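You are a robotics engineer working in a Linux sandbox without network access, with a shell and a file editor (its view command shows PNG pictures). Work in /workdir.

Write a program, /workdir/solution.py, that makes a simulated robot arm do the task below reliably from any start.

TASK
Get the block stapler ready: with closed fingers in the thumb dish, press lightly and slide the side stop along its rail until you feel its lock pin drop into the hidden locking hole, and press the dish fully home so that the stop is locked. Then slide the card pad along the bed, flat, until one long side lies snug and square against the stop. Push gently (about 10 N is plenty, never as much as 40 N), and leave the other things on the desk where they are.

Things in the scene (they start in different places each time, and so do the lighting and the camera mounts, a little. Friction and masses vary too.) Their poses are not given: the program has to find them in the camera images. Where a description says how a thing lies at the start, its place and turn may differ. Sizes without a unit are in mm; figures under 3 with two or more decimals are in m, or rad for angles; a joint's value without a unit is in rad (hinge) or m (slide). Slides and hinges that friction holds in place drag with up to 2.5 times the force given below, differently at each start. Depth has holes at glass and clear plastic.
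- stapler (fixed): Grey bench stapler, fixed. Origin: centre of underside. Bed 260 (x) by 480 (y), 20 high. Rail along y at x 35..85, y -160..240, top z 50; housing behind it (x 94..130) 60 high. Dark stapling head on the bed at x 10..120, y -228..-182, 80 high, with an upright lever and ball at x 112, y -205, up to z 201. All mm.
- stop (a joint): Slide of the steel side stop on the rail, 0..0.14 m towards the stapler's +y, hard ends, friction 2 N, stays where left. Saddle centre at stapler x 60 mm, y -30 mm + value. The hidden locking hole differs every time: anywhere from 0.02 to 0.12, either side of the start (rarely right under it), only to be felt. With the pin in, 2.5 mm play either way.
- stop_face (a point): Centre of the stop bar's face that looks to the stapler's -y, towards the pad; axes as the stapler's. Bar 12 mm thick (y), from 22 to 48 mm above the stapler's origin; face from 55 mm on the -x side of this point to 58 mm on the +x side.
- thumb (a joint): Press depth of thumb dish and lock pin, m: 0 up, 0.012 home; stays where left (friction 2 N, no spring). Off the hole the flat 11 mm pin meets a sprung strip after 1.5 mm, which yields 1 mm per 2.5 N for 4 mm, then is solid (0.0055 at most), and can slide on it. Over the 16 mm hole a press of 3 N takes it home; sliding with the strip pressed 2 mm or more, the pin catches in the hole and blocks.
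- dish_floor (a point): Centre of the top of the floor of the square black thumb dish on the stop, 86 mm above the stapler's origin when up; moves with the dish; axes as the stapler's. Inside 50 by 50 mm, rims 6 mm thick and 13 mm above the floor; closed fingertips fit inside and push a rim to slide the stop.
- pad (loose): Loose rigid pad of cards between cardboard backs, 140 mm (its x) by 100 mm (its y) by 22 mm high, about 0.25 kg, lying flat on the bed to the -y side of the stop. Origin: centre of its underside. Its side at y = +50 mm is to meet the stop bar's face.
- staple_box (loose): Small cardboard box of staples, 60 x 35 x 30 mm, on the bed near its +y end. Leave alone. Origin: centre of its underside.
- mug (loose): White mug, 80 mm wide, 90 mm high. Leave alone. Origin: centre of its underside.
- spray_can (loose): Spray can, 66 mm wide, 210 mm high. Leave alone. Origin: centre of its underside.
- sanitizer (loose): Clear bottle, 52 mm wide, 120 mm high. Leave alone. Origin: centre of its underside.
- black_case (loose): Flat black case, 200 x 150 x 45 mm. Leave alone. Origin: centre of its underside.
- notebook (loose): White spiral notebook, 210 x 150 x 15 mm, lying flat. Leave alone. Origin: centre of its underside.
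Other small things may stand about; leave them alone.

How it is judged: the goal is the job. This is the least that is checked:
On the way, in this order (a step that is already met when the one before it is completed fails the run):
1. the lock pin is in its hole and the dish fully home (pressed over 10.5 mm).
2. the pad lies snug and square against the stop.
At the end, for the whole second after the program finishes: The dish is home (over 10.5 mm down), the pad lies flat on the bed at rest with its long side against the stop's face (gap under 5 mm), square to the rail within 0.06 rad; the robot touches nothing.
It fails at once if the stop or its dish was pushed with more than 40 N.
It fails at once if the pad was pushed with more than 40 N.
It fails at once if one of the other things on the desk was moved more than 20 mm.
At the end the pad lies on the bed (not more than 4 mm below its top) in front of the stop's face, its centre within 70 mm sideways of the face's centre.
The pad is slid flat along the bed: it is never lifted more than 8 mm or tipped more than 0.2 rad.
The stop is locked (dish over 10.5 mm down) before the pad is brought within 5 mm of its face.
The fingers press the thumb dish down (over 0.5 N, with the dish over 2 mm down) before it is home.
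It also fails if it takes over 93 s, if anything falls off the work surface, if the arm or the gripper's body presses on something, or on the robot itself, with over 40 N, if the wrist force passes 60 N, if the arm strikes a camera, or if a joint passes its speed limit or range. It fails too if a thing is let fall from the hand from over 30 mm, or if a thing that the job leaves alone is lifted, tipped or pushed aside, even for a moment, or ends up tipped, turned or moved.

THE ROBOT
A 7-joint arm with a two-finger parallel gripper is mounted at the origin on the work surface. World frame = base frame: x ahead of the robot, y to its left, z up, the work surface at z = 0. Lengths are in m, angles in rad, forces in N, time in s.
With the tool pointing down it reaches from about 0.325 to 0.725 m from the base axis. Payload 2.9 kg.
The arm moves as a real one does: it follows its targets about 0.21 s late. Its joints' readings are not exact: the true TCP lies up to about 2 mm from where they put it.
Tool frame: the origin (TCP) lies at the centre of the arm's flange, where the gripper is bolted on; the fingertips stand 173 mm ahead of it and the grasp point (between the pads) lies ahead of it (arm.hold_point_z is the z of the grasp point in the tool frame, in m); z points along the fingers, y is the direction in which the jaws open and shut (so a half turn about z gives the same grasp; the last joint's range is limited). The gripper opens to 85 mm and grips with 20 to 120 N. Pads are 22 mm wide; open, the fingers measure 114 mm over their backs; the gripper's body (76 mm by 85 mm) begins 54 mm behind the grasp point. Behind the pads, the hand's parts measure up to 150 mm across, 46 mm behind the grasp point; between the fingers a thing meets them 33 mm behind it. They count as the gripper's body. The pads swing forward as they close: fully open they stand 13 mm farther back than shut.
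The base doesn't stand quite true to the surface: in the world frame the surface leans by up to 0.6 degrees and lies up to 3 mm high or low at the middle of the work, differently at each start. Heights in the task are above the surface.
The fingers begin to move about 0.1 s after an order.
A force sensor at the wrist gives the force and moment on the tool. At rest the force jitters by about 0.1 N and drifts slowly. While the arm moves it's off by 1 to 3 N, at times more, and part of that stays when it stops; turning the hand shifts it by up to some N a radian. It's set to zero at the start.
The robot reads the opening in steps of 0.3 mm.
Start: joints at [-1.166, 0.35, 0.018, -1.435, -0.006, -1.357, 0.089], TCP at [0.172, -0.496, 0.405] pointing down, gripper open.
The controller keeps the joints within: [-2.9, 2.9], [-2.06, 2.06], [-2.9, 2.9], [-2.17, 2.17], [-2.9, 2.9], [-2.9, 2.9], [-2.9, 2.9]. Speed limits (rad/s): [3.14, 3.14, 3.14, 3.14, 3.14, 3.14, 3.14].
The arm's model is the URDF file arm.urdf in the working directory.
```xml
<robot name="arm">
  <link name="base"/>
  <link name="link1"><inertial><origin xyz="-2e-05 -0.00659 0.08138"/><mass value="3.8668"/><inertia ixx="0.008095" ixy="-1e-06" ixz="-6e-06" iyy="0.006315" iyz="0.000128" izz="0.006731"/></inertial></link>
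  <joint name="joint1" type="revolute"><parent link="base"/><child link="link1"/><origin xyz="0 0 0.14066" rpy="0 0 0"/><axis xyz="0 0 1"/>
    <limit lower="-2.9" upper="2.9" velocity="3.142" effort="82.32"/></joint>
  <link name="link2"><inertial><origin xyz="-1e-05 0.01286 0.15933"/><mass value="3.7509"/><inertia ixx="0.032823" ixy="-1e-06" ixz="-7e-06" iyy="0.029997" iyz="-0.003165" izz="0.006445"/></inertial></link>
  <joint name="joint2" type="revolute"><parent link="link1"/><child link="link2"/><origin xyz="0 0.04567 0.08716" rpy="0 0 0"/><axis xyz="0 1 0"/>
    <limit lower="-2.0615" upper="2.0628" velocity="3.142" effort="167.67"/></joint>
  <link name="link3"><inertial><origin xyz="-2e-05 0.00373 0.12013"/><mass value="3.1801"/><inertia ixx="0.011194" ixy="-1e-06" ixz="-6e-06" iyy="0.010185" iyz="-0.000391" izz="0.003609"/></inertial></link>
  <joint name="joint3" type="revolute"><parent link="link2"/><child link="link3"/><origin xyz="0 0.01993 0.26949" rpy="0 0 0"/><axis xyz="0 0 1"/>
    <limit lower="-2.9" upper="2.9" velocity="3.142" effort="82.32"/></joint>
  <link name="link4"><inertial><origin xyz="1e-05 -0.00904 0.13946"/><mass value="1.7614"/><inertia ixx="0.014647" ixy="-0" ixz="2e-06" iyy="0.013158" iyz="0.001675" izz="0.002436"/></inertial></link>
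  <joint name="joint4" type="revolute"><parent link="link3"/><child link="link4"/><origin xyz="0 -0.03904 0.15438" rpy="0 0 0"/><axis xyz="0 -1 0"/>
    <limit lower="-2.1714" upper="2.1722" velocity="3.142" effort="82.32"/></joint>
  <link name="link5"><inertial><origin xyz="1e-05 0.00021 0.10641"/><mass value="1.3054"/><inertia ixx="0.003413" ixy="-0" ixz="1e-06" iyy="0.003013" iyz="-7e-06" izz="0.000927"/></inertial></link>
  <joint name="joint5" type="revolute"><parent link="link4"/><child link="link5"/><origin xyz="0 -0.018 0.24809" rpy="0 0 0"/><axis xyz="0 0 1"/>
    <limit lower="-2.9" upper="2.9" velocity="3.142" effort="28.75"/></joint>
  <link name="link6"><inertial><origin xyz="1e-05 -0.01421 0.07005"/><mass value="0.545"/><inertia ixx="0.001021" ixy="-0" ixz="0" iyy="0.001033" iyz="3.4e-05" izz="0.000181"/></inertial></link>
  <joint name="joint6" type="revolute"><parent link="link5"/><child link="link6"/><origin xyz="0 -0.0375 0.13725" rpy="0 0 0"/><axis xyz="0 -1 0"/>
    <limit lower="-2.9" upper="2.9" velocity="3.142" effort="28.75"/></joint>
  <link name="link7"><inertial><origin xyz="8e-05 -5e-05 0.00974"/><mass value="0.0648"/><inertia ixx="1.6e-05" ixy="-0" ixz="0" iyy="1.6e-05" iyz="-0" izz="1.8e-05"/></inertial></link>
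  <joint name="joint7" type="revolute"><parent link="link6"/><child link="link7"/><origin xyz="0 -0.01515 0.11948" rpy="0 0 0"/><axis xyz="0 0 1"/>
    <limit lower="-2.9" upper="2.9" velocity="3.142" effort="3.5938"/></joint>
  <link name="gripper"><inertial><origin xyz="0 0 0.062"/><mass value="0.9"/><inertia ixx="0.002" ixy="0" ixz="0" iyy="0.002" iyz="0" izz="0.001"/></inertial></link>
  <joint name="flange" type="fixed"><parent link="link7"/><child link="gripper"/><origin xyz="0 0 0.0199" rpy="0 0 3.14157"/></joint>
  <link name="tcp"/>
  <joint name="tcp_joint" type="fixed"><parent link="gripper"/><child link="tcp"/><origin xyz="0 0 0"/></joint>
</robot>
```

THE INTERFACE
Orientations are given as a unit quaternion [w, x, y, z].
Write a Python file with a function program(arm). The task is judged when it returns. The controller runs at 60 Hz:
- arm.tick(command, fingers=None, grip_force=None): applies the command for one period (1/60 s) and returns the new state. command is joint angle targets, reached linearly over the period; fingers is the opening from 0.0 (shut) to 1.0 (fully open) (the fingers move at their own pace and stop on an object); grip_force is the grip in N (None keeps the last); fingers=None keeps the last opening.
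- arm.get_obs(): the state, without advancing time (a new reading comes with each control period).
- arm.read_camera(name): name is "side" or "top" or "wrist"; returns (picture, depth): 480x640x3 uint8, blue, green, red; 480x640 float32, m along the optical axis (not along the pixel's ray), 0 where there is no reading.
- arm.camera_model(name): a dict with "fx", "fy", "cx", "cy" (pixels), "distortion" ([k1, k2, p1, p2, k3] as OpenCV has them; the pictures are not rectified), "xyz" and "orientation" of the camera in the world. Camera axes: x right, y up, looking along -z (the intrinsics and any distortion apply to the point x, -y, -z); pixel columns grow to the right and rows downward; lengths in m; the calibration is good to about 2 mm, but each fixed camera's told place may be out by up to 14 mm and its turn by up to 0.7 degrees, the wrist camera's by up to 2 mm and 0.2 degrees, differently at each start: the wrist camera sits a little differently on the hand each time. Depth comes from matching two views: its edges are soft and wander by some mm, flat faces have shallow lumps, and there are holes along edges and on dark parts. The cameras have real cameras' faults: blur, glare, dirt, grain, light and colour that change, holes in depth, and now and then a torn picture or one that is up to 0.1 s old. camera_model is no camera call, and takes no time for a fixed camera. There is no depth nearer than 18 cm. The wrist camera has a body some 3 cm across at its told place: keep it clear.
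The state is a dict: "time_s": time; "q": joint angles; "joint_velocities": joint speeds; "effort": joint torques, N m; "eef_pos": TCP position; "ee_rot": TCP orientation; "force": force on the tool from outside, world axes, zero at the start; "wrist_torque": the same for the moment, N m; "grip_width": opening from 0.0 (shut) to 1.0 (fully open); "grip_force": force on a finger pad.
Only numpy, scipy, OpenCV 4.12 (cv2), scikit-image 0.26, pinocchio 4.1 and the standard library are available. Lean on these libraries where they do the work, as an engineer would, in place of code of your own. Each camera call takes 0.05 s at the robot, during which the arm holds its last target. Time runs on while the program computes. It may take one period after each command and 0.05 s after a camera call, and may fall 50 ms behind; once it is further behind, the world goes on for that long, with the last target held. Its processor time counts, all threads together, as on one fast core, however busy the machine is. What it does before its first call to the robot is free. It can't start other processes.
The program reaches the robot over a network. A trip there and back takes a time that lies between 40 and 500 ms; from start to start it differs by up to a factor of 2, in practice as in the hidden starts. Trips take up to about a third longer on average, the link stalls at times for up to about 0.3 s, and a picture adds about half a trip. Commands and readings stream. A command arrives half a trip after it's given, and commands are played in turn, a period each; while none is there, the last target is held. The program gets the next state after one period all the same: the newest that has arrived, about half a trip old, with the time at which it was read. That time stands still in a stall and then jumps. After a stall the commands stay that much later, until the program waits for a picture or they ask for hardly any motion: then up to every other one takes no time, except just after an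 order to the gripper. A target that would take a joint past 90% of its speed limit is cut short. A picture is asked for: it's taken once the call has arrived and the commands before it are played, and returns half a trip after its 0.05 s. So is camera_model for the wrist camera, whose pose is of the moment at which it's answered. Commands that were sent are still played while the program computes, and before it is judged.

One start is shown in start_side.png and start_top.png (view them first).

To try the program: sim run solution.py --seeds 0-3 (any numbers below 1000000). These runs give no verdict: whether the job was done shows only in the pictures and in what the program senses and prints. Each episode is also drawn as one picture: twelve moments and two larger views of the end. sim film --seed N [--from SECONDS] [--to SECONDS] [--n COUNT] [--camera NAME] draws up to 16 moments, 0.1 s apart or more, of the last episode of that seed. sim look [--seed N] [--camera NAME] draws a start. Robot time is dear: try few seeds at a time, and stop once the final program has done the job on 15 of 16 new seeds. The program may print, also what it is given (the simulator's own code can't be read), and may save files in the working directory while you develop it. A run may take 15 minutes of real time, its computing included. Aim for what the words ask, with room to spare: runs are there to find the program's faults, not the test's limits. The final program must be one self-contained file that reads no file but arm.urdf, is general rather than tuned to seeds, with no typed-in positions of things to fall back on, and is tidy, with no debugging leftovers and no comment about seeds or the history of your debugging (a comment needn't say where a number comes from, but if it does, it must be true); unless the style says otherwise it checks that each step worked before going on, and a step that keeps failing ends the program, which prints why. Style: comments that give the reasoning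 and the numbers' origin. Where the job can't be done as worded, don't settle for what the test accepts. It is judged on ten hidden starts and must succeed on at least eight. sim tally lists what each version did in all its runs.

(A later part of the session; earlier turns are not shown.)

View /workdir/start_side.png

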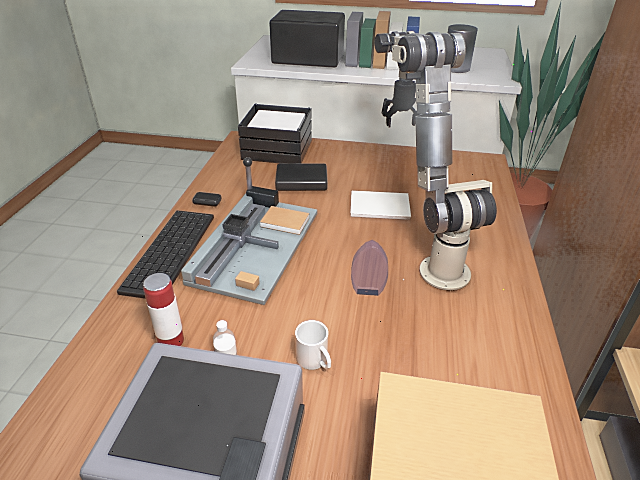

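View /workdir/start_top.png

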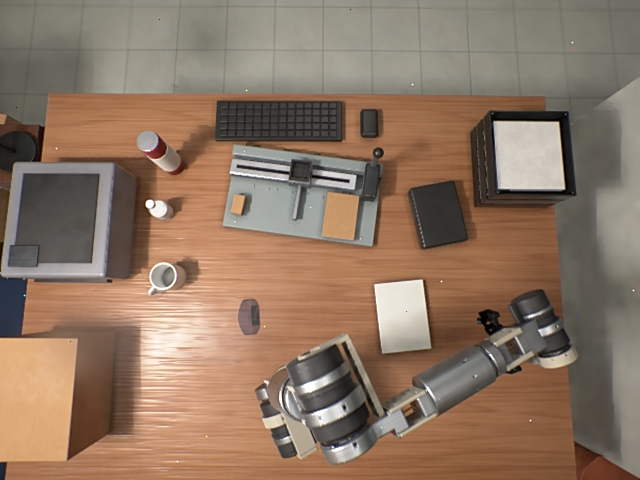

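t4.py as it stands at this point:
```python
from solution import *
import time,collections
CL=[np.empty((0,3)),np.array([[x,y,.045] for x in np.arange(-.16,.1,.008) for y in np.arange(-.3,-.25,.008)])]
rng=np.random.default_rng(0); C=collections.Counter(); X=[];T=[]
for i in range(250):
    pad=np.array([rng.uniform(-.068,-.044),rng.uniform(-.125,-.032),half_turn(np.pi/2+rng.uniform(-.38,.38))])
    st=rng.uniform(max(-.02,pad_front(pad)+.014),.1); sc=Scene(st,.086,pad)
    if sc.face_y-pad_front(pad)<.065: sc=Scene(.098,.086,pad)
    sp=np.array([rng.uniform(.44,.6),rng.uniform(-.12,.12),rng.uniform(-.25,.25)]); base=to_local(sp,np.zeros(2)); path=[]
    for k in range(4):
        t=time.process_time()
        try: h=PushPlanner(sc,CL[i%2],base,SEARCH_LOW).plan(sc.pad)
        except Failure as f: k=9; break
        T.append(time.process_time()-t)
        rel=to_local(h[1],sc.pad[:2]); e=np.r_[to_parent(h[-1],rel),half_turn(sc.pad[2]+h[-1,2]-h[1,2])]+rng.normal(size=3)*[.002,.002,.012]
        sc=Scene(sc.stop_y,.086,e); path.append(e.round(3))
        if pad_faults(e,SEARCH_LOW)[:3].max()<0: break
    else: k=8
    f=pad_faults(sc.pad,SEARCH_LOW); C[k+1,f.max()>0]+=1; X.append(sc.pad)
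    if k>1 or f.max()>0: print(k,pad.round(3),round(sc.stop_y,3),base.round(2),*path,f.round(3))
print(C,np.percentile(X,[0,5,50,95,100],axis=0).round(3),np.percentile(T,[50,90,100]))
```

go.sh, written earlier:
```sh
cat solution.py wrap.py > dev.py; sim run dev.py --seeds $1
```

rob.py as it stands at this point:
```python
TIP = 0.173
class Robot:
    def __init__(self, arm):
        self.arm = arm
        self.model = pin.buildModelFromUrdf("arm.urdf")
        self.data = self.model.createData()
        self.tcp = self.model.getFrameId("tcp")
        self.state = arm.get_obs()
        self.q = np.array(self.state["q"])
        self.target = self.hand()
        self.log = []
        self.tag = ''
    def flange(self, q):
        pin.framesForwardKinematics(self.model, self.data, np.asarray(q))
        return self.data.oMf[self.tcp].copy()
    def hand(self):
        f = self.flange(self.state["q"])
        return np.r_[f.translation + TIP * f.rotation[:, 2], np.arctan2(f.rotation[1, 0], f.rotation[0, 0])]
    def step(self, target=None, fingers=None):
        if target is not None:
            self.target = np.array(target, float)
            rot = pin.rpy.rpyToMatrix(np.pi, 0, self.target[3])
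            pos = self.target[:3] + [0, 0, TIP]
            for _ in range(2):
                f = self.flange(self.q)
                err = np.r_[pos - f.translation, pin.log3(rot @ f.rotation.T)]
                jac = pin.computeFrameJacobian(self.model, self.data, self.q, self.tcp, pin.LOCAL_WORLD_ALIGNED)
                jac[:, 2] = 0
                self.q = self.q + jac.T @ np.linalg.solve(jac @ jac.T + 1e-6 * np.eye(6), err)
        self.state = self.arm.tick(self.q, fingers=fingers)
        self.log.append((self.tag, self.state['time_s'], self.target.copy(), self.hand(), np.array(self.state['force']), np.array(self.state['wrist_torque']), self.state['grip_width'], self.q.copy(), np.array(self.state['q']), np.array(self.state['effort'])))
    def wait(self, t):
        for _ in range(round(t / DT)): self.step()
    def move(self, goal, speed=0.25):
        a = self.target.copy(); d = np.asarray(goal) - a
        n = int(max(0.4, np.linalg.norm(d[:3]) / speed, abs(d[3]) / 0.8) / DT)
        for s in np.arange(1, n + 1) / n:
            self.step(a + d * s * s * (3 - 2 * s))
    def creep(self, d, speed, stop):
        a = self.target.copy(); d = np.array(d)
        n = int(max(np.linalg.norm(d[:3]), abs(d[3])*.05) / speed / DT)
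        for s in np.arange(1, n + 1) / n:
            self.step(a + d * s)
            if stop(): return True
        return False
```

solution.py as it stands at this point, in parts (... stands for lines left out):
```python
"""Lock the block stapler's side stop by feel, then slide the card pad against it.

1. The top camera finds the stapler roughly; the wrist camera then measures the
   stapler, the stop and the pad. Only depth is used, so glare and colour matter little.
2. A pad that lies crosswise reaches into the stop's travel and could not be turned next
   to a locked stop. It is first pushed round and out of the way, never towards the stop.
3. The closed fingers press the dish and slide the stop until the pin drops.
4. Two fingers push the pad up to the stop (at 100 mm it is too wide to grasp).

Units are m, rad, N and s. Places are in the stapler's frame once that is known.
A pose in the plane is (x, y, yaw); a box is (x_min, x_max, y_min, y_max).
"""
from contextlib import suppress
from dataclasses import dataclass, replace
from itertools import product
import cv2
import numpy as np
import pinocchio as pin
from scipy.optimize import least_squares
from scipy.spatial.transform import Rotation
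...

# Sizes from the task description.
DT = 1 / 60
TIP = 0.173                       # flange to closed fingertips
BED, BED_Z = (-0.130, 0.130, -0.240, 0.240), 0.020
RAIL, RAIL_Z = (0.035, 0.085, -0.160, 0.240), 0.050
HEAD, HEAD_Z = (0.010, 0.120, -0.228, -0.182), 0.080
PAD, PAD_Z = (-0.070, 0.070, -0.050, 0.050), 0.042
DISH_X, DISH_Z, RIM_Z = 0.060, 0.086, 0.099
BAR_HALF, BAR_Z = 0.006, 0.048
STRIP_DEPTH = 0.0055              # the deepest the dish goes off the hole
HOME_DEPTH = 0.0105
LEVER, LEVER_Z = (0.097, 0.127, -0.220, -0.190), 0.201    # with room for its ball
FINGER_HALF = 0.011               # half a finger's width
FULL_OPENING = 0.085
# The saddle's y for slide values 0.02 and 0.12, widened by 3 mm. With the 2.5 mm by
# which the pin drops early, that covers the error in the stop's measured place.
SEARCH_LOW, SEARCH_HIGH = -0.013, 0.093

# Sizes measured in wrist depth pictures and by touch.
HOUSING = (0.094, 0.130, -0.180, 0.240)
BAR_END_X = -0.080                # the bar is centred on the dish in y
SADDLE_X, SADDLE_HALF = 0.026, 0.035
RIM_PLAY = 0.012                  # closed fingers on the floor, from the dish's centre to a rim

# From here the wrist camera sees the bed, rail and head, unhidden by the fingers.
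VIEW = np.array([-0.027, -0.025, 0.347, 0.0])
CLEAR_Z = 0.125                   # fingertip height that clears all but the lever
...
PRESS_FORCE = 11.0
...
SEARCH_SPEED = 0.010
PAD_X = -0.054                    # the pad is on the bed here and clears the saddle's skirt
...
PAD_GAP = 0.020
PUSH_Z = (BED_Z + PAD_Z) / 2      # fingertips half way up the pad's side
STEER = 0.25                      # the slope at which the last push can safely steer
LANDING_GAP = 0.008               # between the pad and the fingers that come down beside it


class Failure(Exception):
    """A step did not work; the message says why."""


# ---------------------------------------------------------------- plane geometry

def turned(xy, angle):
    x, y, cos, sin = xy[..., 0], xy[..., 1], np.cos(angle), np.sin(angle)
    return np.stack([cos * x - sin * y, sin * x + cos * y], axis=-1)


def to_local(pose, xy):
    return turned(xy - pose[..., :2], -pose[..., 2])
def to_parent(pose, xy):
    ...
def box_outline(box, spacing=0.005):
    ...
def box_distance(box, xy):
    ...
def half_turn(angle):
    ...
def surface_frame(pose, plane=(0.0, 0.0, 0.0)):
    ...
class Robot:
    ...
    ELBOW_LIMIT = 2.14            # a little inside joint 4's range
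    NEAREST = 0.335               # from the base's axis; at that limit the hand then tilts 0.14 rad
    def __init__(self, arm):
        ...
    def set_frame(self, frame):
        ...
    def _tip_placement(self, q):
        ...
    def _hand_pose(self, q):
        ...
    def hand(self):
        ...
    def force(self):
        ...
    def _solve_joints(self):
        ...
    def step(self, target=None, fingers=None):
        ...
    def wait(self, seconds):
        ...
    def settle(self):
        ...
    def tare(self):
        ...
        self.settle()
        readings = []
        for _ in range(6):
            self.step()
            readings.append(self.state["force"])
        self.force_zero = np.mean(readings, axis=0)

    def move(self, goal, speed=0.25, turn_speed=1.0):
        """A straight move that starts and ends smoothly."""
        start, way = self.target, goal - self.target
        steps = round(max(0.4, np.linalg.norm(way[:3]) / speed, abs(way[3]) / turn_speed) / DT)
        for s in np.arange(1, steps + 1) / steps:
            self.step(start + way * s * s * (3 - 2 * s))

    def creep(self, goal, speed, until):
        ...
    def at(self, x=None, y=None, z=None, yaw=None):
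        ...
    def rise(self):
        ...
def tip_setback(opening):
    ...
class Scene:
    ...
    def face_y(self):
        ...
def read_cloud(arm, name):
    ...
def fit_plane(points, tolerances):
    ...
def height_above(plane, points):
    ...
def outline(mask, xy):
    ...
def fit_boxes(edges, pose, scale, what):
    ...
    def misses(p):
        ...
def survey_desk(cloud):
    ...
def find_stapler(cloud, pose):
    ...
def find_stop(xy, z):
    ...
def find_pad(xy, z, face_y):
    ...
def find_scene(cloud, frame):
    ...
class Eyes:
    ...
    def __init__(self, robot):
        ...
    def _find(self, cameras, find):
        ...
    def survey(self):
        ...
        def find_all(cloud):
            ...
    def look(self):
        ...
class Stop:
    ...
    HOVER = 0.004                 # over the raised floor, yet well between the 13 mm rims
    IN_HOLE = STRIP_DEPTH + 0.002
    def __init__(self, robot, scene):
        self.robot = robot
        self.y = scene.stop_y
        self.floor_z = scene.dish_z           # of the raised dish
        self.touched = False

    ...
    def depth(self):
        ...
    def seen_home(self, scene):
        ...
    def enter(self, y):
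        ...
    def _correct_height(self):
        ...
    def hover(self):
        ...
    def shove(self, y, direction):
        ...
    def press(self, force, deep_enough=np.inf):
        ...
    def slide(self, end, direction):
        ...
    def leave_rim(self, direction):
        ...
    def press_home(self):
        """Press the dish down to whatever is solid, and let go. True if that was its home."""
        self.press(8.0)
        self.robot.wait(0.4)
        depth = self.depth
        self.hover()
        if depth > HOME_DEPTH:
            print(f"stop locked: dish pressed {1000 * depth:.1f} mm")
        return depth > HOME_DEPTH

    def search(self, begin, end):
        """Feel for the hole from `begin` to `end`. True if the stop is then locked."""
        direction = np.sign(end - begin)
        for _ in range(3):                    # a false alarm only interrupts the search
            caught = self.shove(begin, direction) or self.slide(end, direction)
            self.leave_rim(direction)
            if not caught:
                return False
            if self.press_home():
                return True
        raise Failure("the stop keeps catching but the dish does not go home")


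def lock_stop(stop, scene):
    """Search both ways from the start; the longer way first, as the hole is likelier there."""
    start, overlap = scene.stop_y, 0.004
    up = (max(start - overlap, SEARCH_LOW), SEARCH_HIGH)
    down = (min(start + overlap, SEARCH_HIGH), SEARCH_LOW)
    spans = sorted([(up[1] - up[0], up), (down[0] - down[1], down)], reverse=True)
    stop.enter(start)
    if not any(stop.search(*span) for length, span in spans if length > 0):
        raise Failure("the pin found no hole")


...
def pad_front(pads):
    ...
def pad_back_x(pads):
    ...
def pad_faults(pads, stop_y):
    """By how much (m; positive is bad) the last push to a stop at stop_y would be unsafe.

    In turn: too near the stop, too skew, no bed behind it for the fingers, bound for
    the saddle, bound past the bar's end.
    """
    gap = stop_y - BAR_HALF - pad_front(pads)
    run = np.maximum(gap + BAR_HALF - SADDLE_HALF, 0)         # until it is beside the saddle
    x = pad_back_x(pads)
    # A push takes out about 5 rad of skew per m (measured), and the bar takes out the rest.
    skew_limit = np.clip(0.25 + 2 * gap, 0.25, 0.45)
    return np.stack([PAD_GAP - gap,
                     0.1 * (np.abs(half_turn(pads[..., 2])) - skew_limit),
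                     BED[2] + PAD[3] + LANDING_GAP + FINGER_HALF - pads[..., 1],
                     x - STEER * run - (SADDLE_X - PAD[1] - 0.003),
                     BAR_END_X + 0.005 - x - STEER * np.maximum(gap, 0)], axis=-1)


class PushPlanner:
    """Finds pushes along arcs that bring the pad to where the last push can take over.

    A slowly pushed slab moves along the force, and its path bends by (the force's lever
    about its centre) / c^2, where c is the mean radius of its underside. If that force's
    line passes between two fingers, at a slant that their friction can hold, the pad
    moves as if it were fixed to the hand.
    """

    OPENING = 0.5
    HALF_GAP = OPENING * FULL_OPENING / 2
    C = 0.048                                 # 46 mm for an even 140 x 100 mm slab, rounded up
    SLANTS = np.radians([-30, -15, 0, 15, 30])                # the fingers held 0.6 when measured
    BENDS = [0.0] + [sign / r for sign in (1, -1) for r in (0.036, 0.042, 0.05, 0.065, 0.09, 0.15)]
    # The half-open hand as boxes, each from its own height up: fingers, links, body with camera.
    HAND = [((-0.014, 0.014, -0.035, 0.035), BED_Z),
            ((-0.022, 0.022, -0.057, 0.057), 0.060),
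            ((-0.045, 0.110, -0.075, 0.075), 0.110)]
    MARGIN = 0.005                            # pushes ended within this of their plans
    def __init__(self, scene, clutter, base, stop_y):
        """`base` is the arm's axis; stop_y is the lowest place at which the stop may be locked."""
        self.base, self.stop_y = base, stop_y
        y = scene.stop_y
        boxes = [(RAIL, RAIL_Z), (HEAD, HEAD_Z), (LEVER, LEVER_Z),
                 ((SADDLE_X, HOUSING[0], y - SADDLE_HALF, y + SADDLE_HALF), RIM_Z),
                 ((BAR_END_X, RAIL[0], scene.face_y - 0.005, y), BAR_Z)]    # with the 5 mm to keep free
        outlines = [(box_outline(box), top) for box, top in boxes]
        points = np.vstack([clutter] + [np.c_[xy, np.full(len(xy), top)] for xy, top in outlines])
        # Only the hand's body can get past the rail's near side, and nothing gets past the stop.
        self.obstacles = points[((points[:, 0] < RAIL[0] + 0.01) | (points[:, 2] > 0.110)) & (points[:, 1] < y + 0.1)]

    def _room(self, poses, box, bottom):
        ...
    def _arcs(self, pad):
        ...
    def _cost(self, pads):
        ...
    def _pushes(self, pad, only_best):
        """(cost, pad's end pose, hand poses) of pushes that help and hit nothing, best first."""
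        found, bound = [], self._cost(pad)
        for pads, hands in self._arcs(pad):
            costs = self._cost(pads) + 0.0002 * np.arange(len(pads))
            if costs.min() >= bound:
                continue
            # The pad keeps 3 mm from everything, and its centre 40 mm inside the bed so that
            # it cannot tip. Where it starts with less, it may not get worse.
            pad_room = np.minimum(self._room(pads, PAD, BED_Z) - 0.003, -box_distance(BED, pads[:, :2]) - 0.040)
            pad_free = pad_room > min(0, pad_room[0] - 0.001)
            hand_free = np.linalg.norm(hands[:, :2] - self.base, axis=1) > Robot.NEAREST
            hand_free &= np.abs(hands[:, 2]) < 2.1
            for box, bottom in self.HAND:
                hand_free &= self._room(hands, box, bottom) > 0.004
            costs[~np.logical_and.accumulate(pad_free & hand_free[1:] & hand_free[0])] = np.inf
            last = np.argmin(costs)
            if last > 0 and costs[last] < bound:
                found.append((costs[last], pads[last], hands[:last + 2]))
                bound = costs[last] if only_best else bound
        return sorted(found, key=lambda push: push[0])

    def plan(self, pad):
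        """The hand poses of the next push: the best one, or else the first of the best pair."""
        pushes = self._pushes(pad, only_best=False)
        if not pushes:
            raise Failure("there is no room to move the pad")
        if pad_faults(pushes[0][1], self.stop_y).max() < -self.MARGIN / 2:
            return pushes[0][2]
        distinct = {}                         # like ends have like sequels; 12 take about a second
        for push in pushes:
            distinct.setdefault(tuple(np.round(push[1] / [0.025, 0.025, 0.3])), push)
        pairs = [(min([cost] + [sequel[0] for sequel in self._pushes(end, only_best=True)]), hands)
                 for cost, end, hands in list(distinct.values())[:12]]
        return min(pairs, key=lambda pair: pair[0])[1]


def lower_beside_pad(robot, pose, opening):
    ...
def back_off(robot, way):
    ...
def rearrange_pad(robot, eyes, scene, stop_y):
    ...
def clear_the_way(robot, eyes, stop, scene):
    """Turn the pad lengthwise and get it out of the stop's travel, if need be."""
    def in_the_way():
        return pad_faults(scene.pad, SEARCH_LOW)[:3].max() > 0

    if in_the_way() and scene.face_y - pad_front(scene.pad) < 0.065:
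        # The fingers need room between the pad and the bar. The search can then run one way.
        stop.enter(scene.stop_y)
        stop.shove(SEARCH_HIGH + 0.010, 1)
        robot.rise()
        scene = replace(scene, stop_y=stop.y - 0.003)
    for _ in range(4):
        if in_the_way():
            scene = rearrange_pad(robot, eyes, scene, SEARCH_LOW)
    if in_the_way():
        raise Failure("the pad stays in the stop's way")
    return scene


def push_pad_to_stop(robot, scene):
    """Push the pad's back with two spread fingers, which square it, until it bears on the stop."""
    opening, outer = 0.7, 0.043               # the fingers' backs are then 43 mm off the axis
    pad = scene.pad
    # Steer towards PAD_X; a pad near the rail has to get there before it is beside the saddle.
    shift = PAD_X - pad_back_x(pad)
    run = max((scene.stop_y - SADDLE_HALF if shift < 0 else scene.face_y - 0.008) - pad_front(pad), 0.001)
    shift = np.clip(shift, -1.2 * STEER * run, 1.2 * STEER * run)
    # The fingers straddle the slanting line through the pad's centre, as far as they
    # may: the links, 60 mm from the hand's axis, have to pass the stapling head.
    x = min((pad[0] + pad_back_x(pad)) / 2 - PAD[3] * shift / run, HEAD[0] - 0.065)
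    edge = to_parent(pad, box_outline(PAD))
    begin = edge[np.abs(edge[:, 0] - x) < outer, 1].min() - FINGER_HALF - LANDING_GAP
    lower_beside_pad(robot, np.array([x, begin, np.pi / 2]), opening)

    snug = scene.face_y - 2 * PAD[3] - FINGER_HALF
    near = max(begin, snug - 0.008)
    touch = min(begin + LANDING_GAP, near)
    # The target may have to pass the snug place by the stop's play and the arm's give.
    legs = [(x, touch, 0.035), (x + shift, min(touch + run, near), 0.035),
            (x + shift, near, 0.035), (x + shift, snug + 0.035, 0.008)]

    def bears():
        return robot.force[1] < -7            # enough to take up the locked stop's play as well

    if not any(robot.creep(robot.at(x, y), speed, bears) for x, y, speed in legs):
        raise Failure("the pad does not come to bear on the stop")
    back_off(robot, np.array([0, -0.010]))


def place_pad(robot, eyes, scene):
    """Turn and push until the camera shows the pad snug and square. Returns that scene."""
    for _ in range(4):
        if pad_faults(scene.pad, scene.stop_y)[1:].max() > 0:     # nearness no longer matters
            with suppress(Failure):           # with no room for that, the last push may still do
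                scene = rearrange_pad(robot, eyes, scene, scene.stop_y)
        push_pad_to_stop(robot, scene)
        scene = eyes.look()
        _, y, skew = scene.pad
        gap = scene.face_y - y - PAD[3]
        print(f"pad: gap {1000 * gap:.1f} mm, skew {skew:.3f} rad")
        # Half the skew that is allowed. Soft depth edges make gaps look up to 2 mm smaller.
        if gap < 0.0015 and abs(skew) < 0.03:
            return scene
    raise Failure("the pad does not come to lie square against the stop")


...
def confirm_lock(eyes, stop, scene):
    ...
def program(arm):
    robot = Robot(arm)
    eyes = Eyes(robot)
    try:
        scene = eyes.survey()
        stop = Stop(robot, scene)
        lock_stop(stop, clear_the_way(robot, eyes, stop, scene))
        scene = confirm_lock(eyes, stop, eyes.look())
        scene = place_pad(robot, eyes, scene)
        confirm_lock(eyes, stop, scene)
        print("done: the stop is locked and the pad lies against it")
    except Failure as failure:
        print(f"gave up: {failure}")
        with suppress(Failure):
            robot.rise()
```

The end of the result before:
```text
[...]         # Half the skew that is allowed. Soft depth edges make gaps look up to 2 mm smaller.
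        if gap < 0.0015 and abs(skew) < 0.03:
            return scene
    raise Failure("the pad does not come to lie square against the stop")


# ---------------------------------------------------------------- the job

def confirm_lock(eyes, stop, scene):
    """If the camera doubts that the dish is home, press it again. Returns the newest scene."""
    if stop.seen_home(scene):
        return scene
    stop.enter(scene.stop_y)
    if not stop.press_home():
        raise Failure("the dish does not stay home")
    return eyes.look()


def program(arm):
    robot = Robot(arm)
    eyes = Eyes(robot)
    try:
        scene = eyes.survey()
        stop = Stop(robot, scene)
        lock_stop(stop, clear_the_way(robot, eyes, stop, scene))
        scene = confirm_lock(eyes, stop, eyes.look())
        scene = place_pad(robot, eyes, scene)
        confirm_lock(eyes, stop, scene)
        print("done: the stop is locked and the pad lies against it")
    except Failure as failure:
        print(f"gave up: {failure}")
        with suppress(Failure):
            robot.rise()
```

```bash
cd /workdir; python - <<'E'
s=open('solution.py').read()
def rep(a,b):
    global s
    assert s.count(a)==1,a
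    s=s.replace(a,b)
def between(a,b,new):
    global s
    i=s.index(a); j=s.index(b,i) if b else len(s)
    s=s[:i]+new+s[j:]
rep('''        self.touched = False
''','''        self.touched = self.locked = False
''')
rep('''        if depth > HOME_DEPTH:
            print(f"stop locked: dish pressed {1000 * depth:.1f} mm")
        return depth > HOME_DEPTH
''','''        self.locked = depth > HOME_DEPTH
        if self.locked:
            print(f"stop locked: dish pressed {1000 * depth:.1f} mm")
        return self.locked
''')
rep('''    if not any(stop.search(*span) for length, span in spans if length > 0):
        raise Failure("the pin found no hole")
''','''    if any(stop.search(*span) for length, span in spans if length > 0):
        return
    print("no hole felt: searching the whole range again")
    if not stop.search(*sorted((SEARCH_LOW, SEARCH_HIGH), key=lambda y: abs(y - stop.y))):
        raise Failure("the pin found no hole")
''')
rep('''        stop.shove(SEARCH_HIGH + 0.010, 1)
''','''        if stop.shove(SEARCH_HIGH + 0.010, 1):                # the hole was right under the pin
            stop.leave_rim(1)
            if not stop.press_home():
                raise Failure("the stop does not slide")
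            return scene
''')
rep('''        lock_stop(stop, clear_the_way(robot, eyes, stop, scene))
''','''        scene = clear_the_way(robot, eyes, stop, scene)
        if not stop.locked:
            lock_stop(stop, scene)
''')
rep('''    """A step did not work; the message says why."""
''','''    """A step did not work; the message says why."""


class NoRoom(Failure):
    """No push that would help is free of obstacles; nothing has been moved."""
''')
rep('raise Failure("there is no room to move','raise NoRoom("there is no room to move')
between('''    for _ in range(4):
        if pad_faults(scene.pad, scene.stop_y)''','        push_pad_to_stop(robot, scene)','''    for _ in range(3):
        with suppress(NoRoom):                # the last push may still do, unless the pad is crosswise
            for _ in range(3):
                if pad_faults(scene.pad, scene.stop_y)[1:].max() > 0:     # nearness no longer matters
                    scene = rearrange_pad(robot, eyes, scene, scene.stop_y)
        if abs(scene.pad[2]) > np.pi / 4:
            raise Failure("cannot turn the pad lengthwise")
''')
rep('''        self.obstacles = points[((points[:, 0] < RAIL[0] + 0.01) | (points[:, 2] > 0.110)) & (points[:, 1] < y + 0.1)]
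''','''        matters = (points[:, 0] < RAIL[0] + 0.01) | (points[:, 2] > 0.110)
        self.obstacles = points[matters & (points[:, 1] < y + 0.1)]
''')
rep('''    def move(self, goal, speed=0.25, turn_speed=1.0):
        """A straight move that starts and ends smoothly."""''','''    def move(self, goal, speed=0.25):
        """A straight move that starts and ends smoothly, turning at 1 rad/s or less on average."""''')
rep('abs(way[3]) / turn_speed)','abs(way[3]))')
rep("# pushes ended within this of their plans","# about how far a real push ends from its plan")
rep('''   to a locked stop. It is first pushed round and out of the way, never towards the stop.''','''   to a locked stop. It is first pushed round and out of the way, clear of the stop.''')
open('solution.py','w').write(s)
E
sh go.sh 5; sh go.sh 1000-1007 | grep -v drawn
```

```text
seed 5: ran (70.41 s, 2.35 s of it while the program computed)
  peaks (forces smoothed over 0.04 s; joint_speed as a share of its limit): {'wrist_N': 20.35, 'joint_speed': 0.58}
  printed:
      [t=3.2 stop 57.3 dish 85.9 pad [-0.054 -0.106  1.513] front 3] [ 0.487 -0.07  -0.004]
      plan 17 [-0.028 -0.018  1.513] [-0.03  -0.1    1.074] -> [-0.087 -0.162  1.074]
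      [t=25.1 stop 122.1 dish 83.2 pad [-0.086 -0.162  1.073] front -41] 
    pad moved: skew 1.07 rad
      plan 29 [-0.129 -0.24   1.073] [-0.135 -0.105  0.009] -> [-0.054 -0.105  0.009]
      [t=36.2 stop 122.7 dish 82.9 pad [-0.053 -0.109  0.011] front -22] 
    pad moved: skew 0.01 rad
    stop locked: dish pressed 12.1 mm
      [t=55.4 stop 60.7 dish 74.3 pad [-0.053 -0.109  0.009] front -22] 
      [t=68.7 stop 60.9 dish 73.9 pad [-0.053 -0.024  0.005] front 63] 
    pad: gap -1.2 mm, skew 0.005 rad
    done: the stop is locked and the pad lies against it
      peaks {'hover.m': 13, 'back_off.w': 12, 'back_off.m': 12, 'press.c': 8, 'slide': 21, 'press_home.w': 13}
      key 48687
seed 5 drawn, picture: /workdir/pics/film_17_5.png
1 run
seed 1000: ran (60.13 s, 1.45 s of it while the program computed)
  peaks (forces smoothed over 0.04 s; joint_speed as a share of its limit): {'wrist_N': 20.0, 'joint_speed': 0.53}
  printed:
      [t=4.1 stop 98.1 dish 85.7 pad [-0.052 -0.049  1.442] front 62] [ 0.562  0.058 -0.004]
      plan 38 [-0.062  0.042 -1.7  ] [-0.127 -0.114 -0.09 ] -> [-0.045 -0.101 -0.09 ]
      [t=27.0 stop 125.6 dish 82.8 pad [-0.042 -0.101 -0.112] front -7] 
    pad moved: skew -0.11 rad
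    stop locked: dish pressed 12.2 mm
      [t=45.0 stop 76.3 dish 74.0 pad [-0.042 -0.101 -0.113] front -7] 
      [t=58.5 stop 78.0 dish 73.5 pad [-0.052 -0.007 -0.   ] front 79] 
    pad: gap -0.8 mm, skew -0.000 rad
    done: the stop is locked and the pad lies against it
      peaks {'settle': 9, 'hover.m': 13, 'rise.m': 9, 'back_off.w': 10, 'back_off.m': 10, 'press.c': 8, 'slide': 21, 'press_home.w': 12}
      key 56209
seed 1001: ran (74.86 s, 2.63 s of it while the program computed)
  peaks (forces smoothed over 0.04 s; joint_speed as a share of its limit): {'wrist_N': 13.37, 'joint_speed': 0.58}
  printed:
      [t=3.5 stop 52.8 dish 86.0 pad [-0.052 -0.101 -1.555] front 6] [ 0.588 -0.12  -0.006]
      plan 16 [-0.074 -0.012 -1.555] [-0.115 -0.075 -0.921] -> [-0.05  -0.127 -0.921]
      [t=25.0 stop 130.9 dish 85.3 pad [-0.048 -0.128 -0.924] front -6] 
    pad moved: skew -0.92 rad
      plan 21 [-0.017 -0.054  0.646] [-0.105 -0.101  1.571] -> [-0.064 -0.162 -0.   ]
      [t=35.5 stop 131.3 dish 85.3 pad [-0.067 -0.165 -0.001] front -79] 
    pad moved: skew -0.00 rad
    stop locked: dish pressed 12.2 mm
      [t=58.3 stop 43.0 dish 74.1 pad [-0.066 -0.165  0.   ] front -79] 
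      [t=73.2 stop 42.1 dish 73.8 pad [-0.057 -0.043 -0.002] front 43] 
    pad: gap -1.0 mm, skew -0.002 rad
    done: the stop is locked and the pad lies against it
      peaks {'hover.m': 13, 'back_off.w': 12, 'back_off.m': 12, 'press.c': 8, 'slide': 13, 'press_home.w': 13}
      key 58783
seed 1002: ran (43.13 s, 0.79 s of it while the program computed)
  peaks (forces smoothed over 0.04 s; joint_speed as a share of its limit): {'wrist_N': 15.2, 'joint_speed': 0.58}
  printed:
      [t=3.5 stop 10.4 dish 85.5 pad [-0.05  -0.127 -0.041] front -38] [0.486 0.009 0.001]
    stop locked: dish pressed 11.6 mm
      [t=26.9 stop 77.4 dish 73.9 pad [-0.05  -0.127 -0.037] front -39] 
      [t=41.4 stop 76.9 dish 73.5 pad [-0.053 -0.007 -0.005] front 79] 
    pad: gap -2.0 mm, skew -0.005 rad
    done: the stop is locked and the pad lies against it
      peaks {'hover.m': 13, 'press.c': 8, 'slide': 15, 'leave_rim.m': 9, 'press_home.w': 13, 'back_off.w': 12, 'back_off.m': 13}
      key 48641
seed 1003: ran (68.0 s, 1.68 s of it while the program computed)
  peaks (forces smoothed over 0.04 s; joint_speed as a share of its limit): {'wrist_N': 18.82, 'joint_speed': 0.56}
  printed:
      [t=3.7 stop 74.3 dish 85.5 pad [-0.04  -0.079  1.462] front 32] [ 0.56   0.014 -0.001]
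      plan 21 [-0.01   0.008  1.462] [-0.023 -0.093  0.907] -> [-0.09  -0.144  0.907]
      [t=25.0 stop 126.4 dish 83.7 pad [-0.088 -0.145  0.915] front -24] 
    pad moved: skew 0.92 rad
      plan 23 [-0.159 -0.203  0.915] [-0.137 -0.097  0.015] -> [-0.056 -0.117  0.015]
      [t=35.9 stop 125.8 dish 83.1 pad [-0.056 -0.119  0.02 ] front -32] 
    pad moved: skew 0.02 rad
    stop locked: dish pressed 12.2 mm
      [t=51.6 stop 94.2 dish 73.9 pad [-0.056 -0.119  0.011] front -32] 
      [t=66.3 stop 95.2 dish 73.4 pad [-0.055  0.011 -0.   ] front 97] 
    pad: gap -1.4 mm, skew -0.000 rad
    done: the stop is locked and the pad lies against it
      peaks {'hover.m': 13, 'back_off.w': 11, 'back_off.m': 11, 'press.c': 9, 'slide': 19, 'press_home.w': 13}
      key 56019
seed 1004: ran (36.92 s, 0.7 s of it while the program computed)
  peaks (forces smoothed over 0.04 s; joint_speed as a share of its limit): {'wrist_N': 16.25, 'joint_speed': 0.57}
  printed:
      [t=3.4 stop 48.1 dish 85.8 pad [-0.051 -0.127  0.009] front -40] [ 0.575 -0.037 -0.001]
    stop locked: dish pressed 12.2 mm
      [t=21.0 stop 75.4 dish 74.0 pad [-0.051 -0.126  0.02 ] front -39] 
      [t=35.3 stop 74.8 dish 73.7 pad [-0.054 -0.01  -0.009] front 77] 
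    pad: gap -1.2 mm, skew -0.009 rad
    done: the stop is locked and the pad lies against it
      peaks {'hover.m': 14, 'press.c': 9, 'slide': 16, 'press_home.w': 13, 'back_off.w': 11, 'back_off.m': 11}
      key 57510
seed 1005: ran (73.9 s, 1.62 s of it while the program computed)
  peaks (forces smoothed over 0.04 s; joint_speed as a share of its limit): {'wrist_N': 15.47, 'joint_speed': 0.66}
  printed:
      [t=3.4 stop 24.2 dish 85.2 pad [-0.058 -0.105 -1.527] front 3] [ 0.525 -0.01   0.001]
      plan 38 [-0.075 -0.195  1.614] [-0.127 -0.035  0.004] -> [-0.046 -0.055  0.004]
      [t=28.9 stop 125.9 dish 83.2 pad [-0.042 -0.057  0.002] front 29] 
    pad moved: skew 0.00 rad
      plan 11 [-0.029  0.012 -1.569] [-0.04  -0.039 -1.569] -> [-0.054 -0.1    0.002]
      [t=38.6 stop 126.1 dish 82.8 pad [-0.053 -0.099  0.007] front -13] 
    pad moved: skew 0.01 rad
    stop locked: dish pressed 12.2 mm
      [t=59.8 stop 33.7 dish 73.5 pad [-0.053 -0.1    0.003] front -14] 
      [t=72.2 stop 36.8 dish 72.6 pad [-0.053 -0.048  0.005] front 38] 
    pad: gap -1.3 mm, skew 0.005 rad
    done: the stop is locked and the pad lies against it
      peaks {'hover.m': 15, 'back_off.w': 12, 'back_off.m': 12, 'press.c': 8, 'slide': 14, 'press_home.w': 14}
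      key 52490
seed 1006: ran (35.38 s, 0.73 s of it while the program computed)
  peaks (forces smoothed over 0.04 s; joint_speed as a share of its limit): {'wrist_N': 12.57, 'joint_speed': 0.57}
  printed:
      [t=3.6 stop 44.6 dish 85.7 pad [-0.051 -0.127 -0.044] front -38] [ 0.58  -0.025 -0.002]
    stop locked: dish pressed 12.1 mm
      [t=19.4 stop 61.4 dish 74.3 pad [-0.051 -0.127 -0.046] front -38] 
      [t=33.8 stop 61.4 dish 73.7 pad [-0.053 -0.023 -0.01 ] front 64] 
    pad: gap -1.5 mm, skew -0.010 rad
    done: the stop is locked and the pad lies against it
      peaks {'hover.m': 12, 'press.c': 8, 'slide': 13, 'press_home.w': 12, 'back_off.w': 12, 'back_off.m': 12}
      key 57989
seed 1007: ran (37.17 s, 0.76 s of it while the program computed)
  peaks (forces smoothed over 0.04 s; joint_speed as a share of its limit): {'wrist_N': 15.03, 'joint_speed': 0.57}
  printed:
      [t=3.7 stop 84.3 dish 85.4 pad [-0.051 -0.131 -0.046] front -42] [ 0.61   0.003 -0.002]
    stop locked: dish pressed 12.1 mm
      [t=21.6 stop 60.6 dish 73.9 pad [-0.051 -0.13  -0.035] front -42] 
      [t=35.5 stop 61.0 dish 73.3 pad [-0.054 -0.023 -0.003] front 63] 
    pad: gap -1.6 mm, skew -0.003 rad
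    done: the stop is locked and the pad lies against it
      peaks {'hover.m': 11, 'press.c': 8, 'slide': 15, 'press_home.w': 11, 'back_off.w': 11, 'back_off.m': 11}
      key 60950
8 run
```

```bash
cd /workdir; python - <<'E'
s=open('solution.py').read()
def rep(a,b):
    global s
    assert s.count(a)==1,a
    s=s.replace(a,b)
rep('''            # The pad keeps 3 mm from everything, and its centre 40 mm inside the bed so that
            # it cannot tip. Where it starts with less, it may not get worse.
            pad_room = np.minimum(self._room(pads, PAD, BED_Z) - 0.003, -box_distance(BED, pads[:, :2]) - 0.040)
''','''            # The pad keeps 3 mm from everything, 15 mm from the stop's face, and its centre 40 mm
            # inside the bed so that it cannot tip. Where it starts with less, it may not get worse.
            pad_room = np.min([self._room(pads, PAD, BED_Z) - 0.003,
                               self.face_y - pad_front(pads) - 0.015,
                               -box_distance(BED, pads[:, :2]) - 0.040], axis=0)
''')
rep('self.base, self.stop_y = base, stop_y','self.base, self.stop_y, self.face_y = base, stop_y, scene.face_y')
rep('''scene.face_y - 0.005, y), BAR_Z)]    # with the 5 mm to keep free''','''scene.face_y - 0.004, y), BAR_Z)]    # with its place's error''')
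rep('# the fingers held 0.6 when measured','# friction 0.6, which the fingers held on steel')
rep('HOUSING = (0.094, 0.130, -0.180, 0.240)\n','')
rep('PAD, PAD_Z =','HOUSING = (0.094, 0.130, HEAD[3], BED[3])    # taken to run from the head to the bed\'s end\nPAD, PAD_Z =')
open('solution.py','w').write(s)
E
python t4.py | tail -6; sed -n 278,505p solution.py; awk 'length>115' solution.py
```

View /workdir/pics/film_18_1003.png

```text
2 [-0.045 -0.108  1.429] 0.098 [-0.57 -0.05] [-0.054 -0.128 -1.395] [-0.045 -0.076  0.023] [-0.057 -0.114  0.009] [-0.025 -0.033 -0.057 -0.013 -0.03 ]
Counter({(1, np.False_): 146, (2, np.False_): 97, (3, np.False_): 4, (9, np.True_): 2, (4, np.False_): 1}) [[-0.089 -0.17  -0.345]
 [-0.081 -0.165 -0.283]
 [-0.058 -0.133 -0.002]
 [-0.049 -0.102  0.308]
 [-0.04  -0.094  0.658]] [0.18628773 1.40527205 2.40994658]


def height_above(plane, points):
    return points[..., 2] - points[..., :2] @ plane[:2] - plane[2]


def outline(mask, xy):
    """The places of the outer edges of a mask's large patches, without the picture's border."""
    mask = cv2.morphologyEx(mask.astype(np.uint8), cv2.MORPH_OPEN, np.ones((3, 3), np.uint8))
    contours = cv2.findContours(mask, cv2.RETR_EXTERNAL, cv2.CHAIN_APPROX_NONE)[0]
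    contours = [c[:, 0] for c in contours if cv2.contourArea(c) > 300]
    if not contours:
        return np.empty((0, 2))
    cols, rows = np.vstack(contours).T
    inner = (cols > 3) & (cols < mask.shape[1] - 4) & (rows > 3)
    return xy[rows[inner], cols[inner]]


def fit_boxes(edges, pose, scale, what):
    """The pose that lays each (box, edge points) pair together. Stray points weigh little."""
    def misses(p):
        return np.concatenate([box_distance(box, to_local(p, points)) for box, points in edges])

    if len(misses(pose)) < 150:
        raise Failure(f"cannot see the {what}")
    fit = least_squares(misses, pose, loss="cauchy", f_scale=scale)
    if np.median(np.abs(fit.fun)) > 2 * scale:
        raise Failure(f"what is seen does not fit the {what}")
    return fit.x


def survey_desk(cloud):
    """The stapler's rough pose, and points (x, y, z) on the things that stand near it.

    The stapler's four height levels are matched against a map of the desk, at every turn.
    """
    cell, reach, half = 0.008, 0.96, 0.32
    points = cloud[::2, ::2].reshape(-1, 3)
    points = points[(np.abs(points[:, :2]) < reach).all(axis=1) & (points[:, 2] > -0.04)]
    desk = fit_plane(points[points[:, 2] < 0.03], (0.02, 0.008, 0.005))
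    corner = points[:, :2].min(axis=0)
    cells = ((points[:, :2] - corner) / cell).astype(int)
    heights = np.full(cells.max(axis=0) + 1, np.nan)
    heights[tuple(cells.T)] = height_above(desk, points)
    # Desk; bed with what lies on it; rail and housing; head and lever.
    bands = [(-0.010, 0.010), (0.011, 0.048), (0.040, 0.070), (0.068, 0.220)]
    levels = np.dstack([(heights > low) & (heights < high) for low, high in bands]).astype(np.float32)

    axis = np.arange(-half + cell / 2, half, cell)
    grid = np.dstack(np.meshgrid(axis, axis, indexing="ij"))
    best_score, best_pose = 0.0, None
    for yaw in np.radians(np.arange(-180, 180, 4)):
        xy = turned(grid, -yaw)
        past_bed = box_distance(BED, xy)
        head = box_distance(HEAD, xy) < 0
        ridge = (box_distance(RAIL, xy) < 0) | (box_distance(HOUSING, xy) < 0)
        parts = [(past_bed > 0) & (past_bed < 0.03), (past_bed < 0) & ~ridge & ~head, ridge, head]
        template = np.dstack([part / part.sum() / len(parts) for part in parts]).astype(np.float32)
        _, score, _, (col, row) = cv2.minMaxLoc(cv2.matchTemplate(levels, template, cv2.TM_CCORR))
        if score > best_score:
            best_score, best_pose = score, np.r_[corner + cell * np.array([row, col]) + half, yaw]
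    if best_score < 0.5:          # the share of the shape that agrees; clear views give about 0.8
        raise Failure("cannot find the stapler on the desk")

    # Taken relative to the stapler, the other things are free of the camera's own error.
    xy = to_local(best_pose, corner + cell * (np.moveaxis(np.indices(heights.shape), 0, -1) + 0.5))
    near = np.abs(box_distance(BED, xy) - 0.075) < 0.050      # not the bed's own soft edge
    tops = np.where(near & (heights > 0.025) & (heights < 0.25), heights, 0)
    tops = cv2.dilate(tops, np.ones((5, 5)))                  # 16 mm for soft edges and depth holes
    return best_pose, np.c_[xy[tops > 0], tops[tops > 0]]


def find_stapler(cloud, pose):
    """The stapler's frame: its lean from the bare bed, its pose from three outlines."""
    world = cloud[..., :2]
    bare = box_distance((-0.115, 0.020, -0.225, 0.225), to_local(pose, world)) < 0
    bare &= np.abs(cloud[..., 2] - BED_Z) < 0.012
    plane = fit_plane(cloud[bare][::5], (0.008, 0.004, 0.003)) - [0, 0, BED_Z]
    z = height_above(plane, cloud)
    tops = [(BED, z > BED_Z - 0.005), (RAIL, np.abs(z - RAIL_Z) < 0.005), (HEAD, np.abs(z - HEAD_Z) < 0.005)]
    for margin in (0.030, 0.010):             # the first allows for the top camera's error
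        xy = to_local(pose, world)
        edges = []
        for box, top in tops:
            points = outline(top & (box_distance(box, xy) < margin + 0.01), world)
            edges.append((box, points[np.abs(box_distance(box, to_local(pose, points))) < margin]))
        pose = fit_boxes(edges, pose, margin / 5, "stapler")
    return surface_frame(pose, plane)


def find_stop(xy, z):
    """The stop's y and the height of the dish's floor."""
    # Over the rail only the dish stands higher than 70 mm.
    dish = (box_distance((0.030, 0.090, -0.070, 0.150), xy) < 0) & (z > 0.070) & (z < 0.110)
    if dish.sum() < 200:
        raise Failure("cannot see the dish")
    y = np.percentile(xy[dish][:, 1], [2, 98]).mean()
    # The bright bar has fewer depth holes than the black dish, so it has the last word.
    bar = (box_distance((-0.070, 0.015, y - 0.015, y + 0.015), xy) < 0) & (np.abs(z - BAR_Z) < 0.0025)
    if bar.sum() > 200:
        y = np.median(xy[bar][:, 1])
    past_rim = box_distance((DISH_X - 0.025, DISH_X + 0.025, y - 0.025, y + 0.025), xy)
    floor = np.r_[z[dish & (past_rim < -0.005)], z[dish & (np.abs(past_rim - 0.003) < 0.0015)] - RIM_Z + DISH_Z]
    if len(floor) < 50:
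        raise Failure("cannot see into the dish")
    return y, np.median(floor)


def find_pad(xy, z, face_y):
    """The pose of the largest patch at the pad's height in front of the stop."""
    region = (-0.200, RAIL[0] - 0.002, -0.260, face_y)
    mask = (np.abs(z - PAD_Z) < 0.005) & (box_distance(region, xy) < 0)
    # Opening removes the thin bands in which taller things' soft edges pass this height.
    mask = cv2.morphologyEx(mask.astype(np.uint8), cv2.MORPH_OPEN, np.ones((7, 7), np.uint8))
    count, labels, stats, _ = cv2.connectedComponentsWithStats(mask)
    if count < 2:
        raise Failure("cannot see the pad")
    patch = labels == 1 + np.argmax(stats[1:, cv2.CC_STAT_AREA])
    centre, size, angle = cv2.minAreaRect(xy[patch].astype(np.float32))
    guess = np.r_[centre, np.radians(angle if size[0] > size[1] else angle + 90)]
    points = outline(patch, xy)
    points = points[box_distance(region, points) < -0.003]    # the region's cut is no edge
    pose = fit_boxes([(PAD, points)], guess, 0.0015, "pad")
    return np.r_[pose[:2], half_turn(pose[2])]


def find_scene(cloud, frame):
    local = (cloud - frame.translation) @ frame.rotation
    xy, z = local[..., :2], local[..., 2]
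    stop_y, dish_z = find_stop(xy, z)
    return Scene(stop_y, dish_z, find_pad(xy, z, stop_y - BAR_HALF))


class Eyes:
    """Takes the hand to where its camera sees everything, and measures the scene."""

    def __init__(self, robot):
        self.robot = robot
        self.frame = None         # the stapler's, as the wrist camera sees it
        self.clutter = None

    def _find(self, cameras, find):
        """find(cloud) on one picture after another, since any one may be faulty."""
        for name in cameras[:-1]:
            with suppress(Failure):
                return find(read_cloud(self.robot.arm, name))
        return find(read_cloud(self.robot.arm, cameras[-1]))

    def survey(self):
        """The first look: finds the stapler too, and makes its frame the robot's."""
        robot = self.robot
        rough, self.clutter = self._find(["top", "top", "side"], survey_desk)
        robot.step(fingers=0.0)
        robot.move(robot.at(z=0.29))          # well over the 210 mm spray can
        robot.set_frame(surface_frame(rough))
        robot.move(VIEW, 0.3)
        robot.settle()

        def find_all(cloud):
            frame = find_stapler(cloud, rough)
            return frame, find_scene(cloud, frame)

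        self.frame, scene = self._find(["wrist"] * 3, find_all)
        robot.set_frame(self.frame)
        return scene

    def look(self):
        self.robot.rise()
        self.robot.move(VIEW)
        self.robot.settle()
        return self._find(["wrist"] * 3, lambda cloud: find_scene(cloud, self.frame))


# ---------------------------------------------------------------- the stop

class Stop:
    """Works the stop with the closed fingers in its dish."""

    HOVER = 0.004                 # over the raised floor, yet well between the 13 mm rims
    IN_HOLE = STRIP_DEPTH + 0.002

    def __init__(self, robot, scene):
        self.robot = robot
        self.y = scene.stop_y
        self.floor_z = scene.dish_z           # of the raised dish
        self.touched = self.locked = False

    @property
    def depth(self):
        return self.floor_z - self.robot.hand[2]

    def seen_home(self, scene):
        """Whether the camera, which is good to about 1 mm on this, shows the dish down."""
        return self.floor_z - scene.dish_z > HOME_DEPTH

    def enter(self, y):
        """Put the closed fingers over the middle of the dish at y."""
        robot = self.robot
        self.y = y
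        robot.step(fingers=0.0)
        robot.move(np.array([DISH_X, y, RIM_Z + 0.012, 0.0]))
        robot.tare()
        if robot.creep(robot.at(z=self.floor_z + 0.007), 0.020, lambda: robot.force[2] > 5):
            raise Failure("the fingers missed the dish")
        if not self.touched:
            self._correct_height()

    def _correct_height(self):
        """Touch the floor and shift the robot's frame to match: depth is some mm out."""
        robot = self.robot
        robot.settle()
        # The dish needs at least 2 N to move, so it is still up at 1.5 N.
        if not robot.creep(robot.at(z=self.floor_z - 0.012), 0.006, lambda: robot.force[2] > 1.5):
            raise Failure("the fingers do not feel the dish")
        if self.depth < -0.009:
            raise Failure("the fingers landed on the dish's rim")
        robot.set_frame(robot.frame * pin.SE3(np.eye(3), np.array([0.0, 0.0, -self.depth])))
        self.touched = True

    def hover(self):
        self.robot.move(self.robot.at(z=self.floor_z + self.HOVER), 0.03)

    def shove(self, y, direction):
        """Bring the unpressed stop on to y, if it is not there yet. True if it blocks."""
        robot = self.robot
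        self.hover()
        for _ in range(2):                    # a stiff slide makes the hand fall short at first
            way = direction * (y - self.y)
```

```text
The path /workdir/pics/film_18_1003.png does not exist. Please provide a valid path.
```

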